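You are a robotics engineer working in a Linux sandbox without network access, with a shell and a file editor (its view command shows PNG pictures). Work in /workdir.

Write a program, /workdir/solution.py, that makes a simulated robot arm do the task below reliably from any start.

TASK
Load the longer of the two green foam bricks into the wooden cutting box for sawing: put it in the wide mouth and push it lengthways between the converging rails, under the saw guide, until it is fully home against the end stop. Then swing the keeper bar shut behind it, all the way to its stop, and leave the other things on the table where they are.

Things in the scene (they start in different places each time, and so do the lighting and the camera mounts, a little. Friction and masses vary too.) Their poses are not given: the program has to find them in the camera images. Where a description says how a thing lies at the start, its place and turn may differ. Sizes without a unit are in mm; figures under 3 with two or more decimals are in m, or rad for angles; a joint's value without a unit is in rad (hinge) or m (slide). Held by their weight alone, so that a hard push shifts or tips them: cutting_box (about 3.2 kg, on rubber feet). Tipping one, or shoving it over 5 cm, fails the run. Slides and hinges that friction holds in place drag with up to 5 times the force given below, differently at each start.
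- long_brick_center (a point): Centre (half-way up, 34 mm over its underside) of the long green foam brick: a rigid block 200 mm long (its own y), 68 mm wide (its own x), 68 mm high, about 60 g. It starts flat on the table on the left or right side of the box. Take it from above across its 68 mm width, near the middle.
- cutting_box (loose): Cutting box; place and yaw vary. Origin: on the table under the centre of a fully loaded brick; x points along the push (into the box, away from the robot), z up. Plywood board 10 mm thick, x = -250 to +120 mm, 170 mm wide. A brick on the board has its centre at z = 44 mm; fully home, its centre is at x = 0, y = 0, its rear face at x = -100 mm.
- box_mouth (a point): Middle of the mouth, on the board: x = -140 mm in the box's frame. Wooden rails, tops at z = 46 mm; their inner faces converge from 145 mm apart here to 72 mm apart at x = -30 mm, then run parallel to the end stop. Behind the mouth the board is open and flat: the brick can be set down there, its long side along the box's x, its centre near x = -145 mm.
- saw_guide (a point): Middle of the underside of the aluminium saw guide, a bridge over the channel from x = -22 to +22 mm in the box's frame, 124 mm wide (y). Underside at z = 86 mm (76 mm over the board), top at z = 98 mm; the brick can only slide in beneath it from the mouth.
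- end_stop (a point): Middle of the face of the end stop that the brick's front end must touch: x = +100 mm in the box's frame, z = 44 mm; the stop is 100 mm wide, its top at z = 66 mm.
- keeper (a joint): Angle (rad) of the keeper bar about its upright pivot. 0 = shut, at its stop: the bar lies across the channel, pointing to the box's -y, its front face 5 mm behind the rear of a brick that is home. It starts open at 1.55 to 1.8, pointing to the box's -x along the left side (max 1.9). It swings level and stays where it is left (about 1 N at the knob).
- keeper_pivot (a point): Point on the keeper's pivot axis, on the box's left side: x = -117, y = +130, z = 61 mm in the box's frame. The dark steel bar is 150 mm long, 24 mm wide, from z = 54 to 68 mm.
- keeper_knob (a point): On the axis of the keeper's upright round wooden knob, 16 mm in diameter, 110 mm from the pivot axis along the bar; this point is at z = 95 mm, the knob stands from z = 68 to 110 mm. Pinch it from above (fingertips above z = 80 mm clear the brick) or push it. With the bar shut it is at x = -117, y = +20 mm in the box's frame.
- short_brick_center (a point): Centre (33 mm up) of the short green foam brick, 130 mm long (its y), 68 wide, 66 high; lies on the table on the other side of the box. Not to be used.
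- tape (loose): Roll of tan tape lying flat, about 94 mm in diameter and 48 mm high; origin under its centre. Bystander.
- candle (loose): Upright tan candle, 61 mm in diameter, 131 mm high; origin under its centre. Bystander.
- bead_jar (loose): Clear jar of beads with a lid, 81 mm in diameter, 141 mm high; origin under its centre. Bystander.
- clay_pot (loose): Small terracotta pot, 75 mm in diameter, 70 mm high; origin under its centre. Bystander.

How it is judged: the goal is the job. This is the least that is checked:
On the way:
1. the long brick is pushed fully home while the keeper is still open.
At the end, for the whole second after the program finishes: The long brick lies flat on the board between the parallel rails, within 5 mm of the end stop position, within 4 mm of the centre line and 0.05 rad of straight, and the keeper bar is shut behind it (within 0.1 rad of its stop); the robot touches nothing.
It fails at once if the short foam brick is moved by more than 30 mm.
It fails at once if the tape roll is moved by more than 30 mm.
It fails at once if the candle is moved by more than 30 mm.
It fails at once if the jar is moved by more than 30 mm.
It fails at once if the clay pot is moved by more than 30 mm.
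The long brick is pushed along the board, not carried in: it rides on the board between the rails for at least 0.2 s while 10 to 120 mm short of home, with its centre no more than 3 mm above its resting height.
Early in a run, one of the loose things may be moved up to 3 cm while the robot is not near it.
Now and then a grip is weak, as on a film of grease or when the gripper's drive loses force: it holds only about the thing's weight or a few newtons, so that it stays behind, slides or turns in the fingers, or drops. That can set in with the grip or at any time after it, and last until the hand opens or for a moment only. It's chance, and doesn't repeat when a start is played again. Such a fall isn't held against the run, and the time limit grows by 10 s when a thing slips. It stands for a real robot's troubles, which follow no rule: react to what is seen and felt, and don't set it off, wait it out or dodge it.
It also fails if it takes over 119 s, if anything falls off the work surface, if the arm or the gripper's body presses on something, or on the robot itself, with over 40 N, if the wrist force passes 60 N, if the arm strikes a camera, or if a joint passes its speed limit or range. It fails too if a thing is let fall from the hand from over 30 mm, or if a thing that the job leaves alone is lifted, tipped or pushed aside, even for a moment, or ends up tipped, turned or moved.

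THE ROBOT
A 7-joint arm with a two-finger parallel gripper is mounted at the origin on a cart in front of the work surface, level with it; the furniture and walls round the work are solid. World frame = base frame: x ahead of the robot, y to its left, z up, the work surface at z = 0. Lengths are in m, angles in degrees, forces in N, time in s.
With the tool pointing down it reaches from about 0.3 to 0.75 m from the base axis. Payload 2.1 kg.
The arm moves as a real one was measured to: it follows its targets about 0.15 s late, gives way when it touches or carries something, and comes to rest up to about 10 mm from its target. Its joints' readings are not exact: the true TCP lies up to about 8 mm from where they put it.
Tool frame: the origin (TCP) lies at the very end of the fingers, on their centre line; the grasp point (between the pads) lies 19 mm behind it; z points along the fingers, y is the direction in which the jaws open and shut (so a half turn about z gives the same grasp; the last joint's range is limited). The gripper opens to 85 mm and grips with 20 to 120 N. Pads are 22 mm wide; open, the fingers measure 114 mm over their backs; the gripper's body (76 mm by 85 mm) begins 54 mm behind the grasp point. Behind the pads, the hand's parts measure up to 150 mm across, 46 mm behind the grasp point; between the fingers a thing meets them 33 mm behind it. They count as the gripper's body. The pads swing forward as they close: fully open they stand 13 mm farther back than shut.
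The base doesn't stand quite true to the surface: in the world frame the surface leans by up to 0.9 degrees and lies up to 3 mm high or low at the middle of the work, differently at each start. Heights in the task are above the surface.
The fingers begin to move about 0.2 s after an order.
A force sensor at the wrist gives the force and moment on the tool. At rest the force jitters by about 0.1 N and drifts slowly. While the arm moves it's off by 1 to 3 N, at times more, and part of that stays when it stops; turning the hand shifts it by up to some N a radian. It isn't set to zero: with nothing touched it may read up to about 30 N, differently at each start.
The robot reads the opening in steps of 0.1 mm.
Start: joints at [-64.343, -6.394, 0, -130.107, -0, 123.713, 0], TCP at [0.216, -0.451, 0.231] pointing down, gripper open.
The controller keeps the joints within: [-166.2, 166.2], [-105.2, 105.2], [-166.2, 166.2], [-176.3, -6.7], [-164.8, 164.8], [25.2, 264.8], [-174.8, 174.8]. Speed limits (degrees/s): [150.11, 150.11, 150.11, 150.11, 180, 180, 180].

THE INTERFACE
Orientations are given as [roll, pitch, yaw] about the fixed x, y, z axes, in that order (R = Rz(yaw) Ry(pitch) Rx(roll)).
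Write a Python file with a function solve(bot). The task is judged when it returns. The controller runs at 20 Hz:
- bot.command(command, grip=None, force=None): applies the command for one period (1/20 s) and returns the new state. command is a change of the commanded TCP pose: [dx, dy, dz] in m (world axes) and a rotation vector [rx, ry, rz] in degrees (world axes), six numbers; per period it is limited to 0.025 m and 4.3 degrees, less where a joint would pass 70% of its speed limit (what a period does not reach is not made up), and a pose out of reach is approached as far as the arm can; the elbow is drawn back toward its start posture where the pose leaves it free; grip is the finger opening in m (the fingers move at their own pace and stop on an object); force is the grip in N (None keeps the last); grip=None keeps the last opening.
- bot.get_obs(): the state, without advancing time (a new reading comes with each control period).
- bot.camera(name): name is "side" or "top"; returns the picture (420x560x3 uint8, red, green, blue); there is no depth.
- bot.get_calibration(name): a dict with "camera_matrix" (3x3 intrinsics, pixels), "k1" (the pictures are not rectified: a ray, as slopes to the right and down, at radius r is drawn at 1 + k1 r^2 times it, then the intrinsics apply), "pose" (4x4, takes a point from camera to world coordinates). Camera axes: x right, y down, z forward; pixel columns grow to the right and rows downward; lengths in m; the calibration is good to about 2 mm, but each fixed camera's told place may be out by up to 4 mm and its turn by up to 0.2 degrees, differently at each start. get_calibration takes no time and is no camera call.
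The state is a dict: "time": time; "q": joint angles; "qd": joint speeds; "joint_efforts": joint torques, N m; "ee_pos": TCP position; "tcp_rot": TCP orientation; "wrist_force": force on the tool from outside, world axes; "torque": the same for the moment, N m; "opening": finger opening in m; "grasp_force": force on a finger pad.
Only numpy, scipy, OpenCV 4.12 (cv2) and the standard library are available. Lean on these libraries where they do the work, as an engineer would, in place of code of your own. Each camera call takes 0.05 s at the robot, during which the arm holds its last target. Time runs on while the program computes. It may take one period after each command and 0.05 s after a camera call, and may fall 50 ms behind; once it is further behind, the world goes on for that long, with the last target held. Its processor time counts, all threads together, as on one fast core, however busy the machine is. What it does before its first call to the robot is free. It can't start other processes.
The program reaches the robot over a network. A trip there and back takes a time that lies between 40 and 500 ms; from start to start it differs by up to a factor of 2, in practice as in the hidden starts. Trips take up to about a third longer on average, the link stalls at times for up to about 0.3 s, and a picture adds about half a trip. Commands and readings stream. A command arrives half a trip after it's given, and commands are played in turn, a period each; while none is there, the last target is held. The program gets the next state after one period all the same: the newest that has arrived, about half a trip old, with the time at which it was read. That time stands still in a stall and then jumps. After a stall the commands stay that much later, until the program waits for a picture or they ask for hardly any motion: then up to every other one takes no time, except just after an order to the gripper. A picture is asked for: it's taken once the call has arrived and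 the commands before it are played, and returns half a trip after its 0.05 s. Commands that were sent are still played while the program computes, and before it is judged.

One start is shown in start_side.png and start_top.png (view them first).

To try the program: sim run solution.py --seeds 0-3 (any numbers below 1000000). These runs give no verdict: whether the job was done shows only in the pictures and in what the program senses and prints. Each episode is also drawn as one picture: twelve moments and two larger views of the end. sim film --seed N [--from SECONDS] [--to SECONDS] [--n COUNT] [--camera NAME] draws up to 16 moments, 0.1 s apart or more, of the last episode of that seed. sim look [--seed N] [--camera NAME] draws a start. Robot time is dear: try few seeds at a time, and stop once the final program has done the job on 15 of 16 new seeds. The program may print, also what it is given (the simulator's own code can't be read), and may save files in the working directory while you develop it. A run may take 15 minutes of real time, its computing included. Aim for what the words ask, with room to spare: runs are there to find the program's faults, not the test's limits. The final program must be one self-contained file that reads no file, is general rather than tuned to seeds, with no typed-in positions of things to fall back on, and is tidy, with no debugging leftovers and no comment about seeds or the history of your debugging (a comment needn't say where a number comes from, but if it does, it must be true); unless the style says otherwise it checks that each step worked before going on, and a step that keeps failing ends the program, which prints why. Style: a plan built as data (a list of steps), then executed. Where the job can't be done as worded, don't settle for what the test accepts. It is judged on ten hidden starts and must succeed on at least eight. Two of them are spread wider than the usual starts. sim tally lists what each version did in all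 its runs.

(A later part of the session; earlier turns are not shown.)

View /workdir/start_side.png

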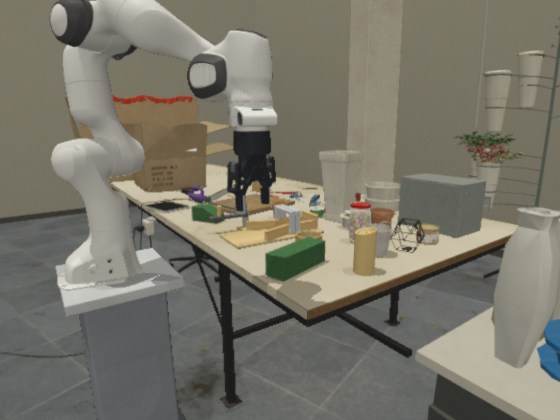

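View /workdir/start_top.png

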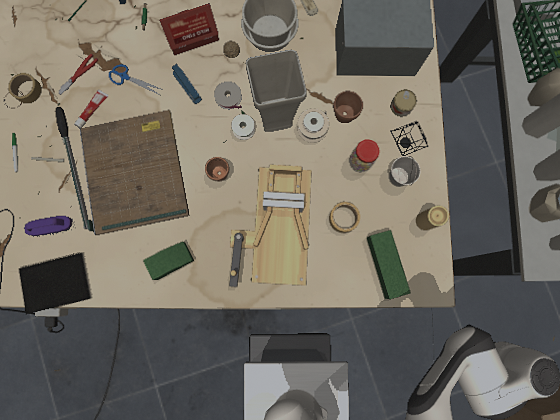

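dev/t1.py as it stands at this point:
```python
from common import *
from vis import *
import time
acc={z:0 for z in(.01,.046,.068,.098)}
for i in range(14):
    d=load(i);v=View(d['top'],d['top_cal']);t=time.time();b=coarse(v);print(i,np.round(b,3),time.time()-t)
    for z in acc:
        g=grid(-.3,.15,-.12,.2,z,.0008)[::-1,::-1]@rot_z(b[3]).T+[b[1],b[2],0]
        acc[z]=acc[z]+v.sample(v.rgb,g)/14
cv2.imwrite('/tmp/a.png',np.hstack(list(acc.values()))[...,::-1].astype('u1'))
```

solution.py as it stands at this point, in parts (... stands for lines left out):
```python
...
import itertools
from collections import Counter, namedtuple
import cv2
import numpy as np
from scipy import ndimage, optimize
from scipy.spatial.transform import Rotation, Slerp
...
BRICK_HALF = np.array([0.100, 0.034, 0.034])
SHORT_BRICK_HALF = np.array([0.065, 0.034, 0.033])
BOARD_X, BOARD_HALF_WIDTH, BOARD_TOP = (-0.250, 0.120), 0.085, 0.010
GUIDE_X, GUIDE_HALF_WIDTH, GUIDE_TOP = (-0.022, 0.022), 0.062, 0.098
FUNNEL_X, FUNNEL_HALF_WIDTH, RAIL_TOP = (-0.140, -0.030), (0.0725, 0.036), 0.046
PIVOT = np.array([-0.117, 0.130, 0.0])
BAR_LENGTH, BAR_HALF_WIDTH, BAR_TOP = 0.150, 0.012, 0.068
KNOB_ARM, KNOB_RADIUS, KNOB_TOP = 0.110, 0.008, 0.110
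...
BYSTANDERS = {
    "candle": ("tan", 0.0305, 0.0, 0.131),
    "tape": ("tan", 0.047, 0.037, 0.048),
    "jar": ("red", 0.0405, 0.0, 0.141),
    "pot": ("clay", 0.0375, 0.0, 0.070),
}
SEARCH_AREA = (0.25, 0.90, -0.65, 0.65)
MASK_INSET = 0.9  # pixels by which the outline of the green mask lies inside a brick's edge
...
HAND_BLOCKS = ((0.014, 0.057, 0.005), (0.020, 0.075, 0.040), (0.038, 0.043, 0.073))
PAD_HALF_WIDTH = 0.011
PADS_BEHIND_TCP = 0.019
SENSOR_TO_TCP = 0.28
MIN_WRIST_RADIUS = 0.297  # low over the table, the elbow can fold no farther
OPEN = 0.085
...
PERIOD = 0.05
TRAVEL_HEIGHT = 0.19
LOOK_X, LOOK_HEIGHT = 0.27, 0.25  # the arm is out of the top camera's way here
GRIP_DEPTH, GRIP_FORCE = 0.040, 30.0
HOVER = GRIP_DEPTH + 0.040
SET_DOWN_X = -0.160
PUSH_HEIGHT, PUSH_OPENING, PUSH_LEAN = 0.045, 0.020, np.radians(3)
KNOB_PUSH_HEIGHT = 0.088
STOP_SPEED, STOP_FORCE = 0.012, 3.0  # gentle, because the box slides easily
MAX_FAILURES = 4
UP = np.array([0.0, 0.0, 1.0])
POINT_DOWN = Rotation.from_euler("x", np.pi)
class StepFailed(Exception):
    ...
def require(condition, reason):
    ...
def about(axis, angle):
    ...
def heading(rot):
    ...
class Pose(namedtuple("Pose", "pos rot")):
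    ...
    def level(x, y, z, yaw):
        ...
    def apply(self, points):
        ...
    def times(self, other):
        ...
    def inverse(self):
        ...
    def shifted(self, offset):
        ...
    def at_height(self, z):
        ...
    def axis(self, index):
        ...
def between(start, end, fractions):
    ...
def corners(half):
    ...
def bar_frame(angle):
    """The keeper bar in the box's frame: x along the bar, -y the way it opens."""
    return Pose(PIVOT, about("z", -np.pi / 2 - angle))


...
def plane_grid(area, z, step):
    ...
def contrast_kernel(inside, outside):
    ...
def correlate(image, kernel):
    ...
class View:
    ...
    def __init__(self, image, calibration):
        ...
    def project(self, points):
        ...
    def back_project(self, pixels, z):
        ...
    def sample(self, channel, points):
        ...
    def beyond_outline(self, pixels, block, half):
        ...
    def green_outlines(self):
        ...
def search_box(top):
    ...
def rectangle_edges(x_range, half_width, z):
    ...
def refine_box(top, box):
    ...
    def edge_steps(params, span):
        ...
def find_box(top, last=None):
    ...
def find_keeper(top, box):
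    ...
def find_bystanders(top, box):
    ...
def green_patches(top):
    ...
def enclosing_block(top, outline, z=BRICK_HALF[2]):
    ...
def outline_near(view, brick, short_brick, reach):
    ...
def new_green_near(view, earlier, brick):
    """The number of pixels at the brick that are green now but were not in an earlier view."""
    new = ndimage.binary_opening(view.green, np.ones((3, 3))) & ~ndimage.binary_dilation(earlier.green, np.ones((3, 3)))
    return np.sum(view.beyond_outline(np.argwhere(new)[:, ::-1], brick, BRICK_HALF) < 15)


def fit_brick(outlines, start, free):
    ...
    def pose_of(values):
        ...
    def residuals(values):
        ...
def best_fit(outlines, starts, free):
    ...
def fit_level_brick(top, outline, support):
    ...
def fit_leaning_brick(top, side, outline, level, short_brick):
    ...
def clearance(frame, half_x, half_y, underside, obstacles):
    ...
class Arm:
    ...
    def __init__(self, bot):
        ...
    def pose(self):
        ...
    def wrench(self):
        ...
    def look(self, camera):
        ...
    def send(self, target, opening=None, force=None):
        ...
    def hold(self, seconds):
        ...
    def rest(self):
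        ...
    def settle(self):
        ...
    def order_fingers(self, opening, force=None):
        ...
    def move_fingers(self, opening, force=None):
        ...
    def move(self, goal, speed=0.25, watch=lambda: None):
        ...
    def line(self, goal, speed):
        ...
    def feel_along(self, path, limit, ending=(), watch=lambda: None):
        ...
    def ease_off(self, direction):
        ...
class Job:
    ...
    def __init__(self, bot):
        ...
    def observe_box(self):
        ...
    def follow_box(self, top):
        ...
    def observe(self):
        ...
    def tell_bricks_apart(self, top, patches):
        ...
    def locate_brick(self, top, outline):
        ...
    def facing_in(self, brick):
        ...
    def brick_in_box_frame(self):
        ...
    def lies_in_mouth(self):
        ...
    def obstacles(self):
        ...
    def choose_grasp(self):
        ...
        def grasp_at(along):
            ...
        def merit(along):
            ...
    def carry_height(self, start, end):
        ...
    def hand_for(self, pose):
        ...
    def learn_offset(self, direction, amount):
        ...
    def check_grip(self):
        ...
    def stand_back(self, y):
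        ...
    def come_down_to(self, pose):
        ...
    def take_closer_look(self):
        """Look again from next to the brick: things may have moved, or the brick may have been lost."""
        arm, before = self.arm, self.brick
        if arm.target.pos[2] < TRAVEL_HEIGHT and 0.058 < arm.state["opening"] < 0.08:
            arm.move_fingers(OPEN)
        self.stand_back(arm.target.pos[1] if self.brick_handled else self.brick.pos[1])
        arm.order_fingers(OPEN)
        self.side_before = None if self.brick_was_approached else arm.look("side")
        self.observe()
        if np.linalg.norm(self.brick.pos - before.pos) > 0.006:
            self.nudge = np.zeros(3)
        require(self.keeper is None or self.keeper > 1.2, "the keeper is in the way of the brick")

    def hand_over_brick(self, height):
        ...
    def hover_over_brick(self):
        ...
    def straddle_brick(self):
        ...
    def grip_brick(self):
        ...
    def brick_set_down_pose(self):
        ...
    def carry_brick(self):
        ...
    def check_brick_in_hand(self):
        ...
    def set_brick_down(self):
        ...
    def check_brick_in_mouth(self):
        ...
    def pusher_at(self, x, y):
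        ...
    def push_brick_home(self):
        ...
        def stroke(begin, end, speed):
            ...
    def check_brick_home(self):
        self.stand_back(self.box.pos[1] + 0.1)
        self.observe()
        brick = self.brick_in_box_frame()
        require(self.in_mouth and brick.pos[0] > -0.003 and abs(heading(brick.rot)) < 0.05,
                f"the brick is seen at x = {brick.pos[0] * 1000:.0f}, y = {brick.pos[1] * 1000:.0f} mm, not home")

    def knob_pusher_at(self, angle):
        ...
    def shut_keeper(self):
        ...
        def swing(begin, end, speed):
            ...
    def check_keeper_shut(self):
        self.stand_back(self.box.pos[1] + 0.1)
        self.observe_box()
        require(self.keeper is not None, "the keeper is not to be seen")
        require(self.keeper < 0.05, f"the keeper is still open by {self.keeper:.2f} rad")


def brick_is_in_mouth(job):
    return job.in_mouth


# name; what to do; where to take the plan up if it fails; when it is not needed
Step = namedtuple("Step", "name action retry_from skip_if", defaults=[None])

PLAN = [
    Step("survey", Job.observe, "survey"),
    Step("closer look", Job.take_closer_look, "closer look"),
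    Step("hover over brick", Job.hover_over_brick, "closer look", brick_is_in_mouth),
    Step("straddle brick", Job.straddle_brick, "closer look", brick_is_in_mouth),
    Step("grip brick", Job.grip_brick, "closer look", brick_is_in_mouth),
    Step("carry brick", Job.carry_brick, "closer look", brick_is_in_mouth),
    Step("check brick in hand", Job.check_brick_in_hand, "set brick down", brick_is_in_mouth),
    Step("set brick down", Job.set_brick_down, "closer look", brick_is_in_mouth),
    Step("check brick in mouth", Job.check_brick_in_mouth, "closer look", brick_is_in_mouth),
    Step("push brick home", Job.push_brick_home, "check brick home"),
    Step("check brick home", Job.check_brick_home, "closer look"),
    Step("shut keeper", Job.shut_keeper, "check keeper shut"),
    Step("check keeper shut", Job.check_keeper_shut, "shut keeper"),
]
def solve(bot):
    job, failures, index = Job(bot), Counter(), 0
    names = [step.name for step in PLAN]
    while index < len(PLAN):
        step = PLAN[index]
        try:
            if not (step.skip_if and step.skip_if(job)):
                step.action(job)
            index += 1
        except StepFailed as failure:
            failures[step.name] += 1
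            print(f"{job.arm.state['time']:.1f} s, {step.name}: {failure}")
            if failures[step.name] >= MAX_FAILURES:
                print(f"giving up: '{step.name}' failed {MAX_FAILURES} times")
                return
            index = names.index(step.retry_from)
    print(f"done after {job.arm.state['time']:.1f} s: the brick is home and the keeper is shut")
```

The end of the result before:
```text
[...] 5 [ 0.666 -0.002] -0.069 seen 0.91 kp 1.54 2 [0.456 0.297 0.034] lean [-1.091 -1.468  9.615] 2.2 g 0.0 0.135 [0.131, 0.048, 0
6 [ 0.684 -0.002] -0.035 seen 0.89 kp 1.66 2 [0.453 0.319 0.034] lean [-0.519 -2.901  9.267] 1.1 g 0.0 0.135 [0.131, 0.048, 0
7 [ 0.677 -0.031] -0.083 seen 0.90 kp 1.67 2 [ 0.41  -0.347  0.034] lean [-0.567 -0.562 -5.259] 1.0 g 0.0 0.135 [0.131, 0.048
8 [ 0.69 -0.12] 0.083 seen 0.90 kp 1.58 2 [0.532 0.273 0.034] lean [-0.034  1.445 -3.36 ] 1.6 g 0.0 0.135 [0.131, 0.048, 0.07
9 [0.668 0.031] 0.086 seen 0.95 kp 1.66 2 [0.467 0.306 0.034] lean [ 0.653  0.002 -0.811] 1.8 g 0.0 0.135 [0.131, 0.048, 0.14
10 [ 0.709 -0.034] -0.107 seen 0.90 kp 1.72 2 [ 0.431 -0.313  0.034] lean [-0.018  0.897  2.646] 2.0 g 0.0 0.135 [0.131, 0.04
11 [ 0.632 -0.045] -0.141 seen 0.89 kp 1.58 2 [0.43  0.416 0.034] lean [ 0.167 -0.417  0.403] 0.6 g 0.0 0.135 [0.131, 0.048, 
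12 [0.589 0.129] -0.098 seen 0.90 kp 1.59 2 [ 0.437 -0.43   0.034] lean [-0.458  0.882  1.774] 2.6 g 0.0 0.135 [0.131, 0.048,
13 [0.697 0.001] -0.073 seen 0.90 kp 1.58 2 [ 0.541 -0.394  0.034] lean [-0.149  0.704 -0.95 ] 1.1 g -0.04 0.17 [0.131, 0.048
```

```bash
cd /workdir; python3 - <<'E'
s=open('solution.py').read()
def rep(a,b):
    global s
    assert s.count(a)==1,(s.count(a),a)
    s=s.replace(a,b)
rep('''if arm.target.pos[2] < TRAVEL_HEIGHT and 0.058 < arm.state["opening"] < 0.08:''','''if arm.state["opening"] < 0.08:''')
rep('''        arm.order_fingers(OPEN)
''','')
rep('''"""The keeper bar in the box's frame: x along the bar, -y the way it opens."""''','''"""The keeper bar in the box's frame: x along the bar, y the way it shuts."""''')
rep('''    new = ndimage.binary_opening(view.green, np.ones((3, 3))) & ~ndimage.binary_dilation(earlier.green, np.ones((3, 3)))
''','''    square = np.ones((3, 3))
    new = ndimage.binary_opening(view.green, square) & ~ndimage.binary_dilation(earlier.green, square)
''')
rep('''    print(f"done after {job.arm.state['time']:.1f} s: the brick is home and the keeper is shut")''','''    print(f"done after {job.arm.state['time']:.1f} s: the brick is home and the keeper is shut")''')
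rep('''                f"the brick is seen at x = {brick.pos[0] * 1000:.0f}, y = {brick.pos[1] * 1000:.0f} mm, not home")
''','''                f"the brick is seen at x = {brick.pos[0] * 1000:.0f}, y = {brick.pos[1] * 1000:.0f} mm, not home")
        print(f"brick home at x = {brick.pos[0] * 1000:.1f}, y = {brick.pos[1] * 1000:.1f} mm")
''')
rep('''rad")


def brick_is''','''rad")
        print(f"keeper shut at {self.keeper:.2f} rad")


def brick_is''')
open('solution.py','w').write(s)
E
sed -n '/^# -* moving/,$p' solution.py; awk 'length>120' solution.py
```

```bash
cd /workdir; sim run solution.py --seeds 100-103
```

```text
# ---------------------------------------------------------------- moving

class Arm:
    """Streams poses to the robot and trims away the offset that joint friction leaves."""

    def __init__(self, bot):
        self.bot = bot
        self.state = bot.get_obs()
        self.target = self.sent = self.pose
        self.trim = np.zeros(3)
        self.link_delay = 0.4

    @property
    def pose(self):
        return Pose(np.array(self.state["ee_pos"]),
                    Rotation.from_euler("xyz", self.state["tcp_rot"], degrees=True))

    @property
    def wrench(self):
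        return np.r_[self.state["wrist_force"], self.state["torque"]]

    def look(self, camera):
        asked = self.state["time"]
        image = self.bot.camera(camera)
        self.state = self.bot.get_obs()
        self.link_delay = np.clip((self.link_delay + (self.state["time"] - asked) / 1.5) / 2, 0.1, 0.7)
        return View(image, self.bot.get_calibration(camera))

    def send(self, target, opening=None, force=None):
        pose = target.shifted(self.trim)
        turn = (pose.rot * self.sent.rot.inv()).as_rotvec(degrees=True)
        self.state = self.bot.command([*(pose.pos - self.sent.pos), *turn], opening, force)
        self.target, self.sent = target, pose

    def hold(self, seconds):
        """Wait by the robot's clock; returns the mean wrench meanwhile."""
        end, wrenches = self.state["time"] + seconds, []
        while self.state["time"] < end:
            self.send(self.target)
            wrenches.append(self.wrench)
        return np.mean(wrenches, axis=0)

    def rest(self):
        """Wait until the commands have been played and the arm stands still."""
        self.hold(self.link_delay + 0.1)
        for _ in range(12):
            before = self.pose.pos
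            self.hold(0.12)
            if np.linalg.norm(self.pose.pos - before) < 0.001:
                return

    def settle(self):
        """Come to rest and trim the command until the reading agrees with the target."""
        for _ in range(2):
            self.rest()
            error = self.target.pos - self.pose.pos
            twist = self.target.rot * self.pose.rot.inv()
            if np.linalg.norm(error) > 0.015 or twist.magnitude() > 0.07:
                # Too much for friction: the controller has dropped part of a move.
                self.target = self.sent = self.pose
                self.trim = np.zeros(3)
                self.move(Pose(self.target.pos + error, twist * self.target.rot), 0.08)
                self.rest()
                error = self.target.pos - self.pose.pos
                require(np.linalg.norm(error) < 0.015, "the arm does not reach its target")
            self.trim = self.trim + error
            self.send(self.target)
            if np.linalg.norm(error[:2]) < 0.004:
                return

    def order_fingers(self, opening, force=None):
        self.send(self.target, opening, force)

    def move_fingers(self, opening, force=None):
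        """Order an opening, wait for the fingers to stop and return where they did."""
        self.order_fingers(opening, force)
        self.hold(self.link_delay + 0.35)
        for _ in range(12):
            before = self.state["opening"]
            self.hold(0.12)
            if abs(self.state["opening"] - before) < 0.0005:
                break
        return self.state["opening"]

    def move(self, goal, speed=0.25, watch=lambda: None):
        """A smooth straight move through free space, at the given mean speed."""
        distance = np.linalg.norm(goal.pos - self.target.pos)
        turn = (goal.rot * self.target.rot.inv()).magnitude()
        count = int(max(distance / speed, turn / 0.85, 0.4) / PERIOD) + 1
        fractions = (1 - np.cos(np.linspace(0, np.pi, count + 1)[1:])) / 2
        stale_trim = np.clip(self.trim, -0.010, 0.010)
        for i, pose in enumerate(between(self.target, goal, fractions)):
            if i < 4:
                self.trim = self.trim - stale_trim / 4
            self.send(pose)
            watch()

    def line(self, goal, speed):
        """Poses from the present target to goal, one a period."""
        count = int(np.linalg.norm(goal.pos - self.target.pos) / speed / PERIOD) + 1
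        return between(self.target, goal, np.linspace(0, 1, count + 1)[1:])

    def feel_along(self, path, limit, ending=(), watch=lambda: None):
        """Follow a path, steering the TCP onto it, until a force of limit opposes the motion.

        On the ending that follows the path, a rise of STOP_FORCE over the drag so far is enough.
        Returns the wrench of the contact, or None if there was none.
        """
        zero = self.hold(0.1)
        poses = [*path, *ending]
        track = np.array([self.target.pos] + [pose.pos for pose in poses])
        tangents = np.gradient(track, axis=0)
        tangents /= np.linalg.norm(tangents, axis=1, keepdims=True)
        gain = 0.65 / (self.link_delay + 0.25)
        trim, drag, pressed = self.trim, [0.0], 0
        for pose in poses + poses[-1:] * int((self.link_delay + 0.25) / PERIOD):
            self.send(pose)
            watch()
            errors = track - self.state["ee_pos"]
            nearest = np.linalg.norm(errors, axis=1).argmin()
            error, tangent = errors[nearest], tangents[nearest]
            sideways = error - tangent * (error @ tangent)
            self.trim = np.clip(self.trim + gain * PERIOD * sideways, trim - 0.012, trim + 0.012)
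            load = self.wrench - zero
            against = -load[:3] @ tangent
            if nearest > len(path):
                threshold = min(limit, np.median(drag[-12:]) + STOP_FORCE)
            else:
                threshold = limit
                drag.append(against)
            pressed = pressed + 1 if against > threshold or np.linalg.norm(load[:3]) > 25 else 0
            if pressed == 2:
                self.ease_off(tangent)
                return load
        return None

    def ease_off(self, direction):
        """Take back the commands that ran on past a contact."""
        overrun = (self.target.pos - self.pose.pos) @ direction
        for pose in self.line(self.target.shifted(-direction * overrun), 0.15):
            self.send(pose)


# ---------------------------------------------------------------- the job

class Job:
    """What is known about the scene, and the steps that act on it."""

    def __init__(self, bot):
        self.arm = Arm(bot)
        self.box = self.keeper = self.brick = self.short_brick = None
        self.bystanders = []
        self.brick_was_approached = self.brick_handled = False
        self.in_mouth = False        # whether the brick was last seen ready to be pushed
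        self.side_before = None      # the side camera's view before the arm went for the brick
        self.nudge = np.zeros(3)     # how far the hand has had to move over to pass the brick
        self.grasp = None            # the TCP's pose in the brick's frame
        self.released_at = None      # the TCP's position when it let the brick go, flat on the board
        self.offset = np.zeros(3)    # the arm's reading of a point minus the top camera's

    # -- knowledge

    def observe_box(self):
        """Update the box and the keeper; returns the top camera's view."""
        top = self.arm.look("top")
        box = find_box(top, self.box)
        require(box is not None, "the cutting box is not to be seen")
        self.box, self.keeper = box, find_keeper(top, box)
        return top

    def follow_box(self, top):
        """Take up a clear shift of the box from a view in which the arm may hide part of it."""
        box = find_box(top, self.box)
        if box is not None and np.linalg.norm(box.pos - self.box.pos) > 0.005:
            self.box = box

    def observe(self):
        """Update the box, the keeper, the bystanders and the bricks."""
        top = self.observe_box()
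        self.bystanders = find_bystanders(top, self.box)
        patches = green_patches(top)
        if not self.brick_handled:
            outline = self.tell_bricks_apart(top, patches)
        else:
            patches = [p for p in patches
                       if np.median(top.beyond_outline(p, self.short_brick, SHORT_BRICK_HALF)) > 10
                       and enclosing_block(top, p)[2] > 0.035]
            require(patches, "the long brick is not to be seen")
            outline = np.vstack(patches)
        require(enclosing_block(top, outline)[1] > 0.15, "the long brick is hidden or stands on end")
        self.locate_brick(top, outline)

    def tell_bricks_apart(self, top, patches):
        """Note where the short brick is and return the long one's outline."""
        blocks = [(*enclosing_block(top, p), p) for p in patches]
        blocks = sorted((b for b in blocks if 0.05 < b[2] < 0.12), key=lambda b: -b[1])
        require(len(blocks) >= 2, "two green bricks are not to be seen")
        self.short_brick = blocks[1][0]
        return blocks[0][3]

    def locate_brick(self, top, outline):
        self.brick = self.facing_in(fit_level_brick(top, outline, BOARD_TOP))
        self.in_mouth = self.lies_in_mouth()
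        if self.in_mouth:
            return
        brick = fit_level_brick(top, outline, 0.0)
        if self.brick_handled:
            leaning = fit_leaning_brick(top, self.arm.look("side"), outline, brick, self.short_brick)
            if leaning.axis(2)[2] < np.cos(0.12) or leaning.pos[2] > brick.pos[2] + 0.008:
                brick = leaning
        self.brick = self.facing_in(brick)

    def facing_in(self, brick):
        """The same brick with its x axis pointing into the box rather than out of it."""
        if brick.axis(0) @ self.box.axis(0) < 0:
            return Pose(brick.pos, brick.rot * about("z", np.pi))
        return brick

    def brick_in_box_frame(self):
        return self.box.inverse().times(self.brick)

    def lies_in_mouth(self):
        """Whether the brick lies on the board, between the rails and straight enough to push."""
        brick = self.brick_in_box_frame()
        front = brick.apply([[BRICK_HALF[0], side * BRICK_HALF[1], 0] for side in (-1, 1)])
        room = np.interp(front[:, 0], FUNNEL_X, FUNNEL_HALF_WIDTH) - abs(front[:, 1])
        return bool(-0.21 < brick.pos[0] < 0.015 and abs(brick.pos[1]) < 0.02
                    and abs(heading(brick.rot)) < 0.2 and room.min() > -0.004)

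    def obstacles(self):
        """Everything the hand and the brick must keep clear of, as cylinders (x, y, radius, height)."""
        parts = [(0, y, 0.028, GUIDE_TOP) for y in np.linspace(-0.045, 0.045, 4)]
        for x in np.linspace(*FUNNEL_X, 8):
            y = np.interp(x, FUNNEL_X, FUNNEL_HALF_WIDTH) + 0.007
            parts += [(x, y, 0.008, RAIL_TOP), (x, -y, 0.008, RAIL_TOP)]
        for angle in [self.keeper] if self.keeper is not None else (1.55, 1.8):
            bar = bar_frame(angle)
            parts.append((*bar.apply([KNOB_ARM, 0, 0])[:2], KNOB_RADIUS, KNOB_TOP))
            parts += [(*bar.apply([x, 0, 0])[:2], BAR_HALF_WIDTH, BAR_TOP) for x in np.linspace(0, 0.14, 8)]
        return np.array([(*self.box.apply([x, y, 0])[:2], r, h) for x, y, r, h in parts] + self.bystanders)

    def choose_grasp(self):
        """Across the brick, as near its middle as leaves room for the hand."""
        obstacles = self.obstacles()

        def grasp_at(along):
            return Pose(np.array([along, 0, BRICK_HALF[2] - GRIP_DEPTH]), POINT_DOWN)

        def merit(along):
            hand = self.brick.times(grasp_at(along))
            gap = min(clearance(hand, x, y, hand.pos[2] + z - 0.005, obstacles) for x, y, z in HAND_BLOCKS)
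            return min(gap, 0.018) - 0.1 * abs(along)

        return grasp_at(max(np.linspace(-0.05, 0.05, 21), key=merit))

    def carry_height(self, start, end):
        """The lowest height of the brick's underside that clears everything on the way."""
        obstacles = self.obstacles()
        way = between(start, end, np.linspace(0, 1, 20))
        for height in (0.095, 0.135):
            if min(clearance(p, *BRICK_HALF[:2], height - 0.024, obstacles) for p in way) > 0.04:
                return height
        return 0.170

    def hand_for(self, pose):
        """A pose as the camera sees it, as the arm must be told it."""
        return pose.shifted(self.offset)

    def learn_offset(self, direction, amount):
        self.offset = self.offset + direction * (np.clip(amount, -0.015, 0.015) - self.offset @ direction)

    def check_grip(self):
        require(self.arm.state["opening"] > 0.058, "the brick slipped out of the fingers")

    # -- shared motions

    def stand_back(self, y):
        """Leave along the fingers, then go where the arm does not hide the table."""
        arm = self.arm
        rise = TRAVEL_HEIGHT - arm.target.pos[2]
        if rise > 0.01:
            arm.move(arm.target.shifted(arm.target.axis(2) * rise / arm.target.axis(2)[2]), 0.15)
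        y = np.copysign(np.clip(abs(y), 0.2, 0.45), y)
        yaw = np.clip(heading(arm.target.rot), -1.2, 1.2)
        arm.move(Pose(np.array([LOOK_X, y, LOOK_HEIGHT]), about("z", yaw) * POINT_DOWN))
        arm.hold(0.15)

    def come_down_to(self, pose):
        """Travel above a pose, then descend to it."""
        if np.linalg.norm((pose.pos - self.arm.target.pos)[:2]) > 0.002:
            self.arm.move(pose.at_height(max(TRAVEL_HEIGHT, pose.pos[2] + 0.03)))
        self.arm.move(pose, 0.15)
        self.arm.settle()

    # -- steps

    def take_closer_look(self):
        """Look again from next to the brick: things may have moved, or the brick may have been lost."""
        arm, before = self.arm, self.brick
        if arm.state["opening"] < 0.08:
            arm.move_fingers(OPEN)
        self.stand_back(arm.target.pos[1] if self.brick_handled else self.brick.pos[1])
        self.side_before = None if self.brick_was_approached else arm.look("side")
        self.observe()
        if np.linalg.norm(self.brick.pos - before.pos) > 0.006:
            self.nudge = np.zeros(3)
        require(self.keeper is None or self.keeper > 1.2, "the keeper is in the way of the brick")

    def hand_over_brick(self, height):
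        """The hand at the given distance before its grasp of the brick."""
        hand = self.hand_for(self.brick.times(self.grasp)).shifted(self.nudge)
        return hand.shifted(-height * hand.axis(2))

    def hover_over_brick(self):
        """Go above the brick and make sure that it and its neighbours are still where they were."""
        self.grasp = self.choose_grasp()
        self.brick_was_approached = True
        self.come_down_to(self.hand_over_brick(HOVER))
        top = self.arm.look("top")
        strays = top.beyond_outline(outline_near(top, self.brick, self.short_brick, 12), self.brick, BRICK_HALF)
        require(np.sum(strays > 2) < 10, "the brick has moved")
        if self.side_before is not None:
            require(new_green_near(self.arm.look("side"), self.side_before, self.brick) < 8, "the brick has moved")
        self.follow_box(top)
        self.bystanders += [new for new in find_bystanders(top, self.box)
                            if all(np.linalg.norm(np.subtract(new, old)) > 0.012 for old in self.bystanders)]
        self.grasp = self.choose_grasp()
        if np.linalg.norm(self.hand_over_brick(HOVER).pos - self.arm.target.pos) > 0.002:
            self.come_down_to(self.hand_over_brick(HOVER))

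    def straddle_brick(self):
        arm = self.arm
        for attempt in range(2):
            if attempt:
                arm.move(self.hand_over_brick(HOVER + 0.02), 0.12)
                self.come_down_to(self.hand_over_brick(HOVER - 0.01))
            goal = self.hand_over_brick(0.0)
            down, jaw = goal.axis(2), goal.axis(1)
            load = arm.feel_along(arm.line(goal, 0.033), 6.0)
            short_by = (goal.pos - arm.pose.pos) @ down
            if load is None or short_by < 0.012:
                self.grasp = self.grasp.shifted(short_by * UP)
                return
            # The moment about the TCP tells which finger is standing on the brick.
            print("a finger landed on the brick; moving over")
            moment = load[3:] - np.cross(down * SENSOR_TO_TCP, load[:3])
            self.nudge = self.nudge + 0.010 * jaw * np.sign(moment @ np.cross(jaw, load[:3]))
        raise StepFailed("the fingers do not pass down beside the brick")

    def grip_brick(self):
        self.brick_handled = True
        opening = self.arm.move_fingers(0.0, GRIP_FORCE)
        require(0.060 < opening < 0.076, f"the fingers closed to {opening * 1000:.0f} mm, not onto the brick")
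        # Part of what the hand was off by here holds at the box as well.
        self.offset = self.offset + np.clip(self.nudge / 2, -0.007, 0.007) * [1, 1, 0]
        self.nudge = np.zeros(3)

    def brick_set_down_pose(self):
        """In the mouth, and farther back if the fingers would else open against the rails."""
        x = min(SET_DOWN_X, FUNNEL_X[0] + 0.010 - self.grasp.pos[0])
        return self.box.times(Pose.level(x, 0, BOARD_TOP + BRICK_HALF[2], 0))

    def carry_brick(self):
        arm = self.arm
        start = arm.target.times(self.grasp.inverse())
        height = self.carry_height(start, self.brick_set_down_pose()) + BRICK_HALF[2]
        lowest = start.apply(corners(BRICK_HALF))[:, 2].min()
        rise = max(height - BRICK_HALF[2] - lowest, 0.04)
        arm.move(arm.target.shifted(rise * UP), 0.08, self.check_grip)
        arm.hold(0.1)
        self.follow_box(arm.look("top"))
        self.check_grip()
        above = self.brick_set_down_pose().at_height(height)
        arm.move(self.hand_for(above.times(self.grasp)), 0.16, self.check_grip)
        arm.rest()
        self.check_grip()

    def check_brick_in_hand(self):
        """Measure with the side camera whether the brick has slid or turned between the pads."""
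        side = self.arm.look("side")
        self.check_grip()
        hand = self.arm.pose.shifted(-self.offset)
        expected = hand.times(self.grasp.inverse())
        outline = outline_near(side, expected, self.short_brick, 20)
        require(len(outline) > 40, "the brick is not to be seen in the hand")
        seen, _ = fit_brick([(side, outline)], expected, [0, 2, 4])
        to_pads = Pose(-PADS_BEHIND_TCP * UP, Rotation.identity())
        planned, actual = self.grasp.times(to_pads), seen.inverse().times(hand).times(to_pads)
        # The cameras and the arm disagree by more than a small slide, so only a large one is believed.
        slid = np.linalg.norm(actual.pos - planned.pos) > 0.028
        if slid or (actual.rot * planned.rot.inv()).magnitude() > 0.07:
            print("the brick has shifted in the fingers; allowing for it")
            self.grasp = Pose(actual.pos if slid else planned.pos, actual.rot).times(to_pads.inverse())

    def set_brick_down(self):
        arm = self.arm
        goal = self.hand_for(self.brick_set_down_pose().times(self.grasp))
        arm.move(Pose(np.array([*goal.pos[:2], arm.target.pos[2]]), goal.rot), 0.15, self.check_grip)
        arm.move(goal.shifted((RAIL_TOP - BOARD_TOP + 0.012) * UP), 0.1, self.check_grip)
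        arm.settle()
        path = arm.line(goal.shifted(0.016 * UP), 0.035)
        path += between(path[-1], goal.shifted(-0.022 * UP), np.linspace(0, 1, 40)[1:])
        arm.feel_along(path, 6.0, watch=self.check_grip)
        arm.rest()
        on_board = arm.pose.pos[2] < goal.pos[2] + 0.015
        self.released_at = arm.pose.pos if on_board else None
        require(arm.move_fingers(OPEN) > 0.08, "the fingers did not open")

    def check_brick_in_mouth(self):
        self.stand_back(self.box.pos[1] + 0.05)
        self.observe()
        require(self.in_mouth, "the brick does not lie straight in the mouth")
        if self.released_at is not None and abs(heading(self.brick_in_box_frame().rot)) < 0.07:
            # The jaws were centred on the brick, which ties the arm's reading to the camera's.
            across = self.brick.axis(1)
            self.learn_offset(across, (self.released_at - self.brick.pos) @ across)

    def pusher_at(self, x, y):
        """The hand with its fingertips touching the point (x, y) of the box from behind."""
        tips = np.array([x - PAD_HALF_WIDTH, y, PUSH_HEIGHT])
        spare_reach = np.linalg.norm(self.box.apply(tips)[:2]) - MIN_WRIST_RADIUS
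        lean = min(PUSH_LEAN, spare_reach / SENSOR_TO_TCP)
        return self.hand_for(self.box.times(Pose(tips, about("y", -lean) * POINT_DOWN)))

    def push_brick_home(self):
        arm, forward, home = self.arm, self.box.axis(0), -BRICK_HALF[0]
        x, y, _ = self.brick_in_box_frame().apply([-BRICK_HALF[0], 0, 0])
        start = self.pusher_at(x - 0.026, y)
        arm.order_fingers(PUSH_OPENING)
        self.come_down_to(start.at_height(0.100))
        require(arm.feel_along(arm.line(start, 0.04), 6.0) is None, "the fingers met something behind the brick")

        def stroke(begin, end, speed):
            return [self.pusher_at(a, np.interp(a, [x, x + 0.06], [y, 0]))
                    for a in np.arange(begin, end, speed * PERIOD)[1:]]

        for _ in range(3):
            begin = self.box.inverse().apply(arm.target.pos - self.offset)[0] + PAD_HALF_WIDTH
            slow_from = max(begin, home - 0.012)
            load = arm.feel_along(stroke(begin, slow_from, 0.04), 7.0, stroke(slow_from, home + 0.035, STOP_SPEED))
            short_of_home = (self.pusher_at(home, 0).pos - arm.pose.pos) @ forward
            arm.move(arm.target.shifted(-0.022 * forward), 0.06)
            if load is not None and short_of_home < 0.016:
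                self.learn_offset(forward, self.offset @ forward - short_of_home)
                return
            print("the brick sticks between the rails; pushing again")
            arm.rest()
        raise StepFailed("the brick does not reach the end stop")

    def check_brick_home(self):
        self.stand_back(self.box.pos[1] + 0.1)
        self.observe()
        brick = self.brick_in_box_frame()
        require(self.in_mouth and brick.pos[0] > -0.003 and abs(heading(brick.rot)) < 0.05,
                f"the brick is seen at x = {brick.pos[0] * 1000:.0f}, y = {brick.pos[1] * 1000:.0f} mm, not home")
        print(f"brick home at x = {brick.pos[0] * 1000:.1f}, y = {brick.pos[1] * 1000:.1f} mm")

    def knob_pusher_at(self, angle):
        """The shut fingers touching the knob from behind, with the keeper at angle."""
        pose = Pose(np.array([KNOB_ARM, -KNOB_RADIUS - PAD_HALF_WIDTH, KNOB_PUSH_HEIGHT]),
                    about("z", np.pi / 2) * POINT_DOWN)
        return self.hand_for(self.box.times(bar_frame(angle)).times(pose))

    def shut_keeper(self):
        arm = self.arm
        require(self.keeper is not None, "the keeper is not to be seen")

        def swing(begin, end, speed):
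            return [self.knob_pusher_at(a) for a in np.arange(begin, end, -speed * PERIOD / KNOB_ARM)[1:]]

        begin, slow_from = max(self.keeper, 0.0) + 0.2, 0.1
        start = self.knob_pusher_at(begin)
        arm.order_fingers(0.0)
        self.come_down_to(start.at_height(KNOB_TOP + 0.022))
        require(arm.feel_along(arm.line(start, 0.035), 6.0) is None, "the fingers met something beside the knob")
        arm.feel_along(swing(begin, slow_from, 0.045), 10.0, swing(slow_from, -0.3, STOP_SPEED))
        arm.move(arm.target.shifted(-0.025 * arm.target.axis(0)), 0.06)

    def check_keeper_shut(self):
        self.stand_back(self.box.pos[1] + 0.1)
        self.observe_box()
        require(self.keeper is not None, "the keeper is not to be seen")
        require(self.keeper < 0.05, f"the keeper is still open by {self.keeper:.2f} rad")
        print(f"keeper shut at {self.keeper:.2f} rad")


def brick_is_in_mouth(job):
    return job.in_mouth


# name; what to do; where to take the plan up if it fails; when it is not needed
Step = namedtuple("Step", "name action retry_from skip_if", defaults=[None])

PLAN = [
    Step("survey", Job.observe, "survey"),
    Step("closer look", Job.take_closer_look, "closer look"),
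    Step("hover over brick", Job.hover_over_brick, "closer look", brick_is_in_mouth),
    Step("straddle brick", Job.straddle_brick, "closer look", brick_is_in_mouth),
    Step("grip brick", Job.grip_brick, "closer look", brick_is_in_mouth),
    Step("carry brick", Job.carry_brick, "closer look", brick_is_in_mouth),
    Step("check brick in hand", Job.check_brick_in_hand, "set brick down", brick_is_in_mouth),
    Step("set brick down", Job.set_brick_down, "closer look", brick_is_in_mouth),
    Step("check brick in mouth", Job.check_brick_in_mouth, "closer look", brick_is_in_mouth),
    Step("push brick home", Job.push_brick_home, "check brick home"),
    Step("check brick home", Job.check_brick_home, "closer look"),
    Step("shut keeper", Job.shut_keeper, "check keeper shut"),
    Step("check keeper shut", Job.check_keeper_shut, "shut keeper"),
]


def solve(bot):
    job, failures, index = Job(bot), Counter(), 0
    names = [step.name for step in PLAN]
    while index < len(PLAN):
        step = PLAN[index]
        try:
            if not (step.skip_if and step.skip_if(job)):
                step.action(job)
            index += 1
        except StepFailed as failure:
            failures[step.name] += 1
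            print(f"{job.arm.state['time']:.1f} s, {step.name}: {failure}")
            if failures[step.name] >= MAX_FAILURES:
                print(f"giving up: '{step.name}' failed {MAX_FAILURES} times")
                return
            index = names.index(step.retry_from)
    print(f"done after {job.arm.state['time']:.1f} s: the brick is home and the keeper is shut")
```

```text
seed 100: ran (64.03 s, 1.66 s of it while the program computed)
  peaks (forces smoothed over 0.04 s; joint_speed as a share of its limit): {'wrist_N': 13.26, 'joint_speed': 0.55}
  printed:
    a finger landed on the brick; moving over
    brick home at x = -1.6, y = 0.9 mm
    keeper shut at 0.00 rad
    done after 62.5 s: the brick is home and the keeper is shut
seed 101: ran (64.49 s, 1.44 s of it while the program computed)
  peaks (forces smoothed over 0.04 s; joint_speed as a share of its limit): {'wrist_N': 15.59, 'joint_speed': 0.44}
  printed:
    6.3 s, hover over brick: the brick has moved
    brick home at x = 1.7, y = 0.7 mm
    keeper shut at -0.01 rad
    done after 63.0 s: the brick is home and the keeper is shut
seed 102: ran (65.43 s, 1.47 s of it while the program computed)
  peaks (forces smoothed over 0.04 s; joint_speed as a share of its limit): {'wrist_N': 19.38, 'joint_speed': 0.42}
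  printed:
    7.6 s, hover over brick: the brick has moved
    brick home at x = 0.8, y = 1.2 mm
    keeper shut at 0.00 rad
    done after 63.9 s: the brick is home and the keeper is shut
seed 103: ran (62.17 s, 1.68 s of it while the program computed)
  peaks (forces smoothed over 0.04 s; joint_speed as a share of its limit): {'wrist_N': 17.33, 'joint_speed': 0.52}
  printed:
    brick home at x = 1.2, y = 0.7 mm
    keeper shut at 0.00 rad
    done after 60.6 s: the brick is home and the keeper is shut
seed 100 drawn, picture: /workdir/pics/film_31_100.png
seed 101 drawn, picture: /workdir/pics/film_31_101.png
seed 102 drawn, picture: /workdir/pics/film_31_102.png
seed 103 drawn, picture: /workdir/pics/film_31_103.png
4 run
```

```bash
cd /workdir; sim run solution.py --seeds 104-109 | grep -v drawn
```

```text
seed 104: ran (66.08 s, 1.34 s of it while the program computed)
  peaks (forces smoothed over 0.04 s; joint_speed as a share of its limit): {'wrist_N': 16.68, 'joint_speed': 0.42}
  printed:
    brick home at x = -0.7, y = 0.5 mm
    keeper shut at 0.00 rad
    done after 64.6 s: the brick is home and the keeper is shut
seed 105: ran (69.03 s, 2.08 s of it while the program computed)
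  peaks (forces smoothed over 0.04 s; joint_speed as a share of its limit): {'wrist_N': 14.05, 'joint_speed': 0.37}
  printed:
    10.9 s, carry brick: the brick slipped out of the fingers
    brick home at x = -0.0, y = 0.9 mm
    keeper shut at 0.00 rad
    done after 67.6 s: the brick is home and the keeper is shut
seed 106: ran (67.56 s, 1.78 s of it while the program computed)
  peaks (forces smoothed over 0.04 s; joint_speed as a share of its limit): {'wrist_N': 17.71, 'joint_speed': 0.52}
  printed:
    9.1 s, hover over brick: the brick has moved
    brick home at x = 1.1, y = 1.1 mm
    keeper shut at 0.01 rad
    done after 66.1 s: the brick is home and the keeper is shut
seed 107: ran (65.78 s, 1.42 s of it while the program computed)
  peaks (forces smoothed over 0.04 s; joint_speed as a share of its limit): {'wrist_N': 13.76, 'joint_speed': 0.5}
  printed:
    8.7 s, hover over brick: the brick has moved
    brick home at x = 0.3, y = 1.1 mm
    keeper shut at 0.00 rad
    done after 64.3 s: the brick is home and the keeper is shut
seed 108: ran (65.06 s, 1.35 s of it while the program computed)
  peaks (forces smoothed over 0.04 s; joint_speed as a share of its limit): {'wrist_N': 15.79, 'joint_speed': 0.43}
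  printed:
    7.0 s, hover over brick: the brick has moved
    brick home at x = 0.9, y = -0.5 mm
    keeper shut at 0.01 rad
    done after 63.5 s: the brick is home and the keeper is shut
seed 109: ran (59.91 s, 1.55 s of it while the program computed)
  peaks (forces smoothed over 0.04 s; joint_speed as a share of its limit): {'wrist_N': 14.57, 'joint_speed': 0.45}
  printed:
    brick home at x = 1.5, y = 1.1 mm
    keeper shut at 0.00 rad
    done after 58.5 s: the brick is home and the keeper is shut
6 run
```

```bash
cd /workdir; sim run solution.py --seeds 110-115 | grep -v drawn; sim tally solution.py; ls pics | grep _1[01][0-9]
```

```text
seed 110: ran (69.08 s, 1.56 s of it while the program computed)
  peaks (forces smoothed over 0.04 s; joint_speed as a share of its limit): {'wrist_N': 20.51, 'joint_speed': 0.52}
  printed:
    a finger landed on the brick; moving over
    brick home at x = 0.0, y = 0.8 mm
    keeper shut at 0.00 rad
    done after 67.5 s: the brick is home and the keeper is shut
seed 111: ran (62.95 s, 1.68 s of it while the program computed)
  peaks (forces smoothed over 0.04 s; joint_speed as a share of its limit): {'wrist_N': 13.88, 'joint_speed': 0.53}
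  printed:
    brick home at x = 0.6, y = 1.9 mm
    keeper shut at -0.01 rad
    done after 61.4 s: the brick is home and the keeper is shut
seed 112: ran (60.14 s, 1.67 s of it while the program computed)
  peaks (forces smoothed over 0.04 s; joint_speed as a share of its limit): {'wrist_N': 16.54, 'joint_speed': 0.5}
  printed:
    brick home at x = 1.1, y = 2.0 mm
    keeper shut at 0.00 rad
    done after 58.7 s: the brick is home and the keeper is shut
seed 113: ran (56.22 s, 1.58 s of it while the program computed)
  peaks (forces smoothed over 0.04 s; joint_speed as a share of its limit): {'wrist_N': 13.24, 'joint_speed': 0.41}
  printed:
    brick home at x = 2.1, y = 0.9 mm
    keeper shut at 0.00 rad
    done after 54.8 s: the brick is home and the keeper is shut
seed 114: ran (70.99 s, 1.66 s of it while the program computed)
  peaks (forces smoothed over 0.04 s; joint_speed as a share of its limit): {'wrist_N': 15.85, 'joint_speed': 0.43}
  printed:
    a finger landed on the brick; moving over
    brick home at x = 0.6, y = 0.6 mm
    keeper shut at 0.00 rad
    done after 69.5 s: the brick is home and the keeper is shut
seed 115: ran (58.0 s, 1.52 s of it while the program computed)
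  peaks (forces smoothed over 0.04 s; joint_speed as a share of its limit): {'wrist_N': 16.13, 'joint_speed': 0.4}
  printed:
    brick home at x = -1.9, y = 0.9 mm
    keeper shut at 0.00 rad
    done after 56.5 s: the brick is home and the keeper is shut
6 run
version 1, dev/cap.py: 2 runs, on seeds 0-1; peak wrist force 0 N, highest fall 0 mm, largest shift of a thing to be left alone 0 mm
version 2, dev/cap.py: 12 runs, on seeds 2-13; peak wrist force 0 N, highest fall 0 mm, largest shift of a thing to be left alone 0 mm
version 3, dev/mot.py: 1 runs, on seeds 0; peak wrist force 12 N, highest fall 0 mm, largest shift of a thing to be left alone 0 mm
version 4, dev/logged.py: 2 runs, on seeds 1-2; peak wrist force 22 N, highest fall 0 mm, largest shift of a thing to be left alone 0 mm
version 5, dev/logged.py: 4 runs, on seeds 11-14; peak wrist force 21 N, highest fall 0 mm, largest shift of a thing to be left alone 0 mm
version 6, dev/logged.py: 1 runs, on seeds 5; peak wrist force 19 N, highest fall 37 mm, largest shift of a thing to be left alone 0 mm
version 7, dev/logged.py: 1 runs, on seeds 7; peak wrist force 12 N, highest fall 65 mm, largest shift of a thing to be left alone 0 mm
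version 8, dev/logged.py: 2 runs, on seeds 9-10; peak wrist force 15 N, highest fall 89 mm, largest shift of a thing to be left alone 0 mm
version 9, dev/logged.py: 1 runs, on seeds 6; peak wrist force 13 N, highest fall 5 mm, largest shift of a thing to be left alone 0 mm
version 10, dev/logged.py: 1 runs, on seeds 3; peak wrist force 13 N, highest fall 0 mm, largest shift of a thing to be left alone 0 mm
version 11, solution.py as it stands: 16 runs, on seeds 100-115; peak wrist force 20 N, highest fall 2 mm, largest shift of a thing to be left alone 0 mm
film_31_100.png
film_31_101.png
film_31_102.png
film_31_103.png
film_37_104.png
film_37_105.png
film_37_106.png
film_37_107.png
film_37_108.png
film_37_109.png
film_43_110.png
film_43_111.png
film_43_112.png
film_43_113.png
film_43_114.png
film_43_115.png
```

```bash
cd /workdir; python3 -c "
import cv2,glob,numpy as np
fs=sorted(glob.glob('pics/film_*_1[01][0-9].png'),key=lambda f:f[-7:]);o=[]
for f in fs:
    a=cv2.resize(cv2.imread(f)[790:1030,140:500],(500,333),interpolation=cv2.INTER_CUBIC);cv2.putText(a,f[-7:-4],(5,22),0,.7,(0,0,255),2);o.append(a)
cv2.imwrite('/tmp/a.png',np.vstack([np.hstack(o[i:i+4]) for i in range(0,16,4)]))"; grep -n -i "seed\|open(\|pickle" solution.py
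```

View /tmp/a.png

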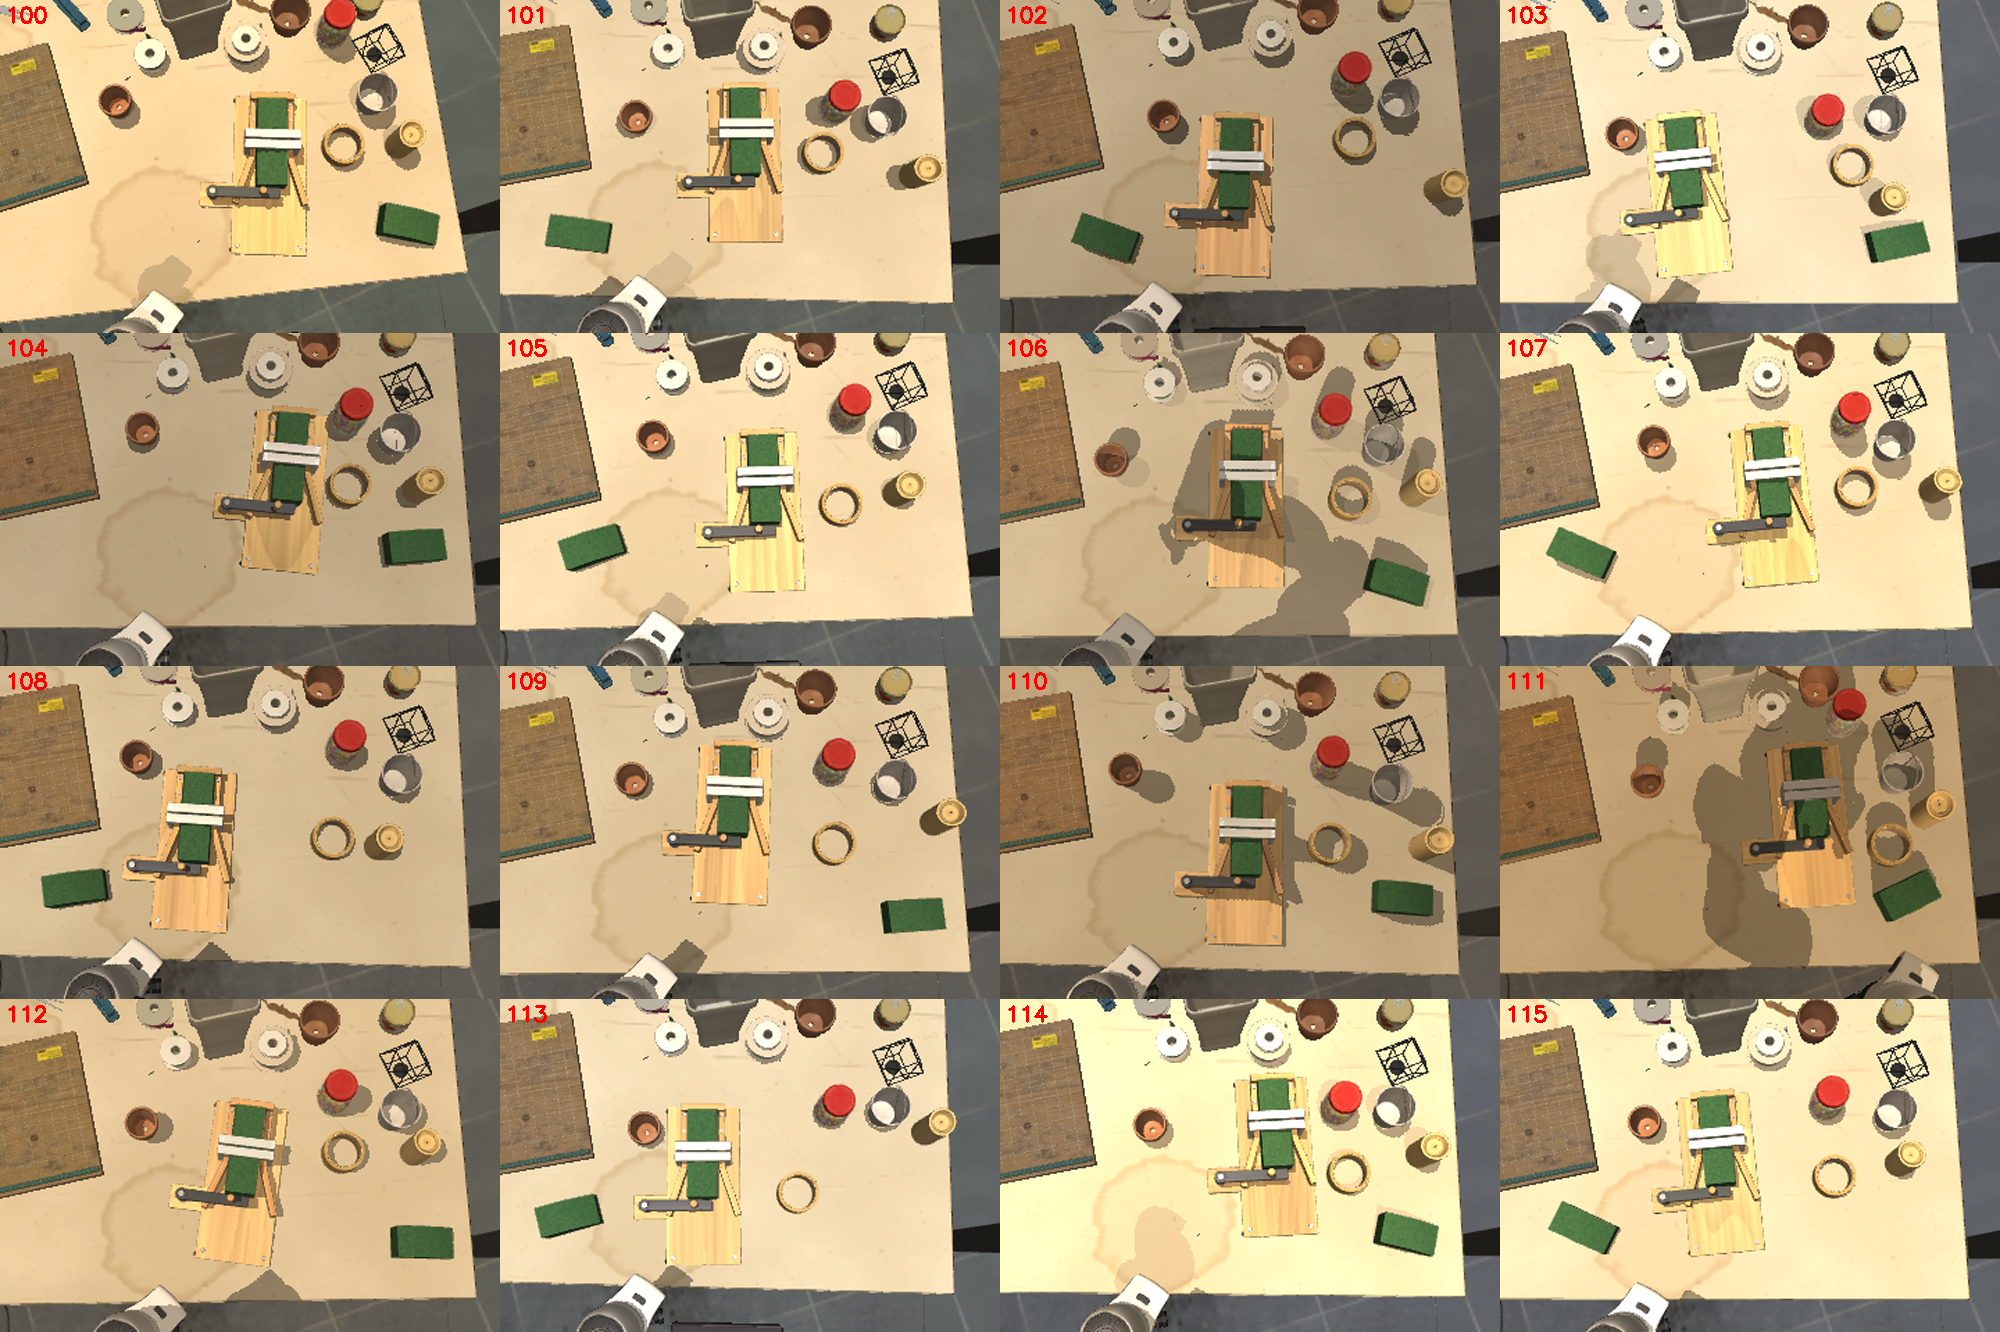

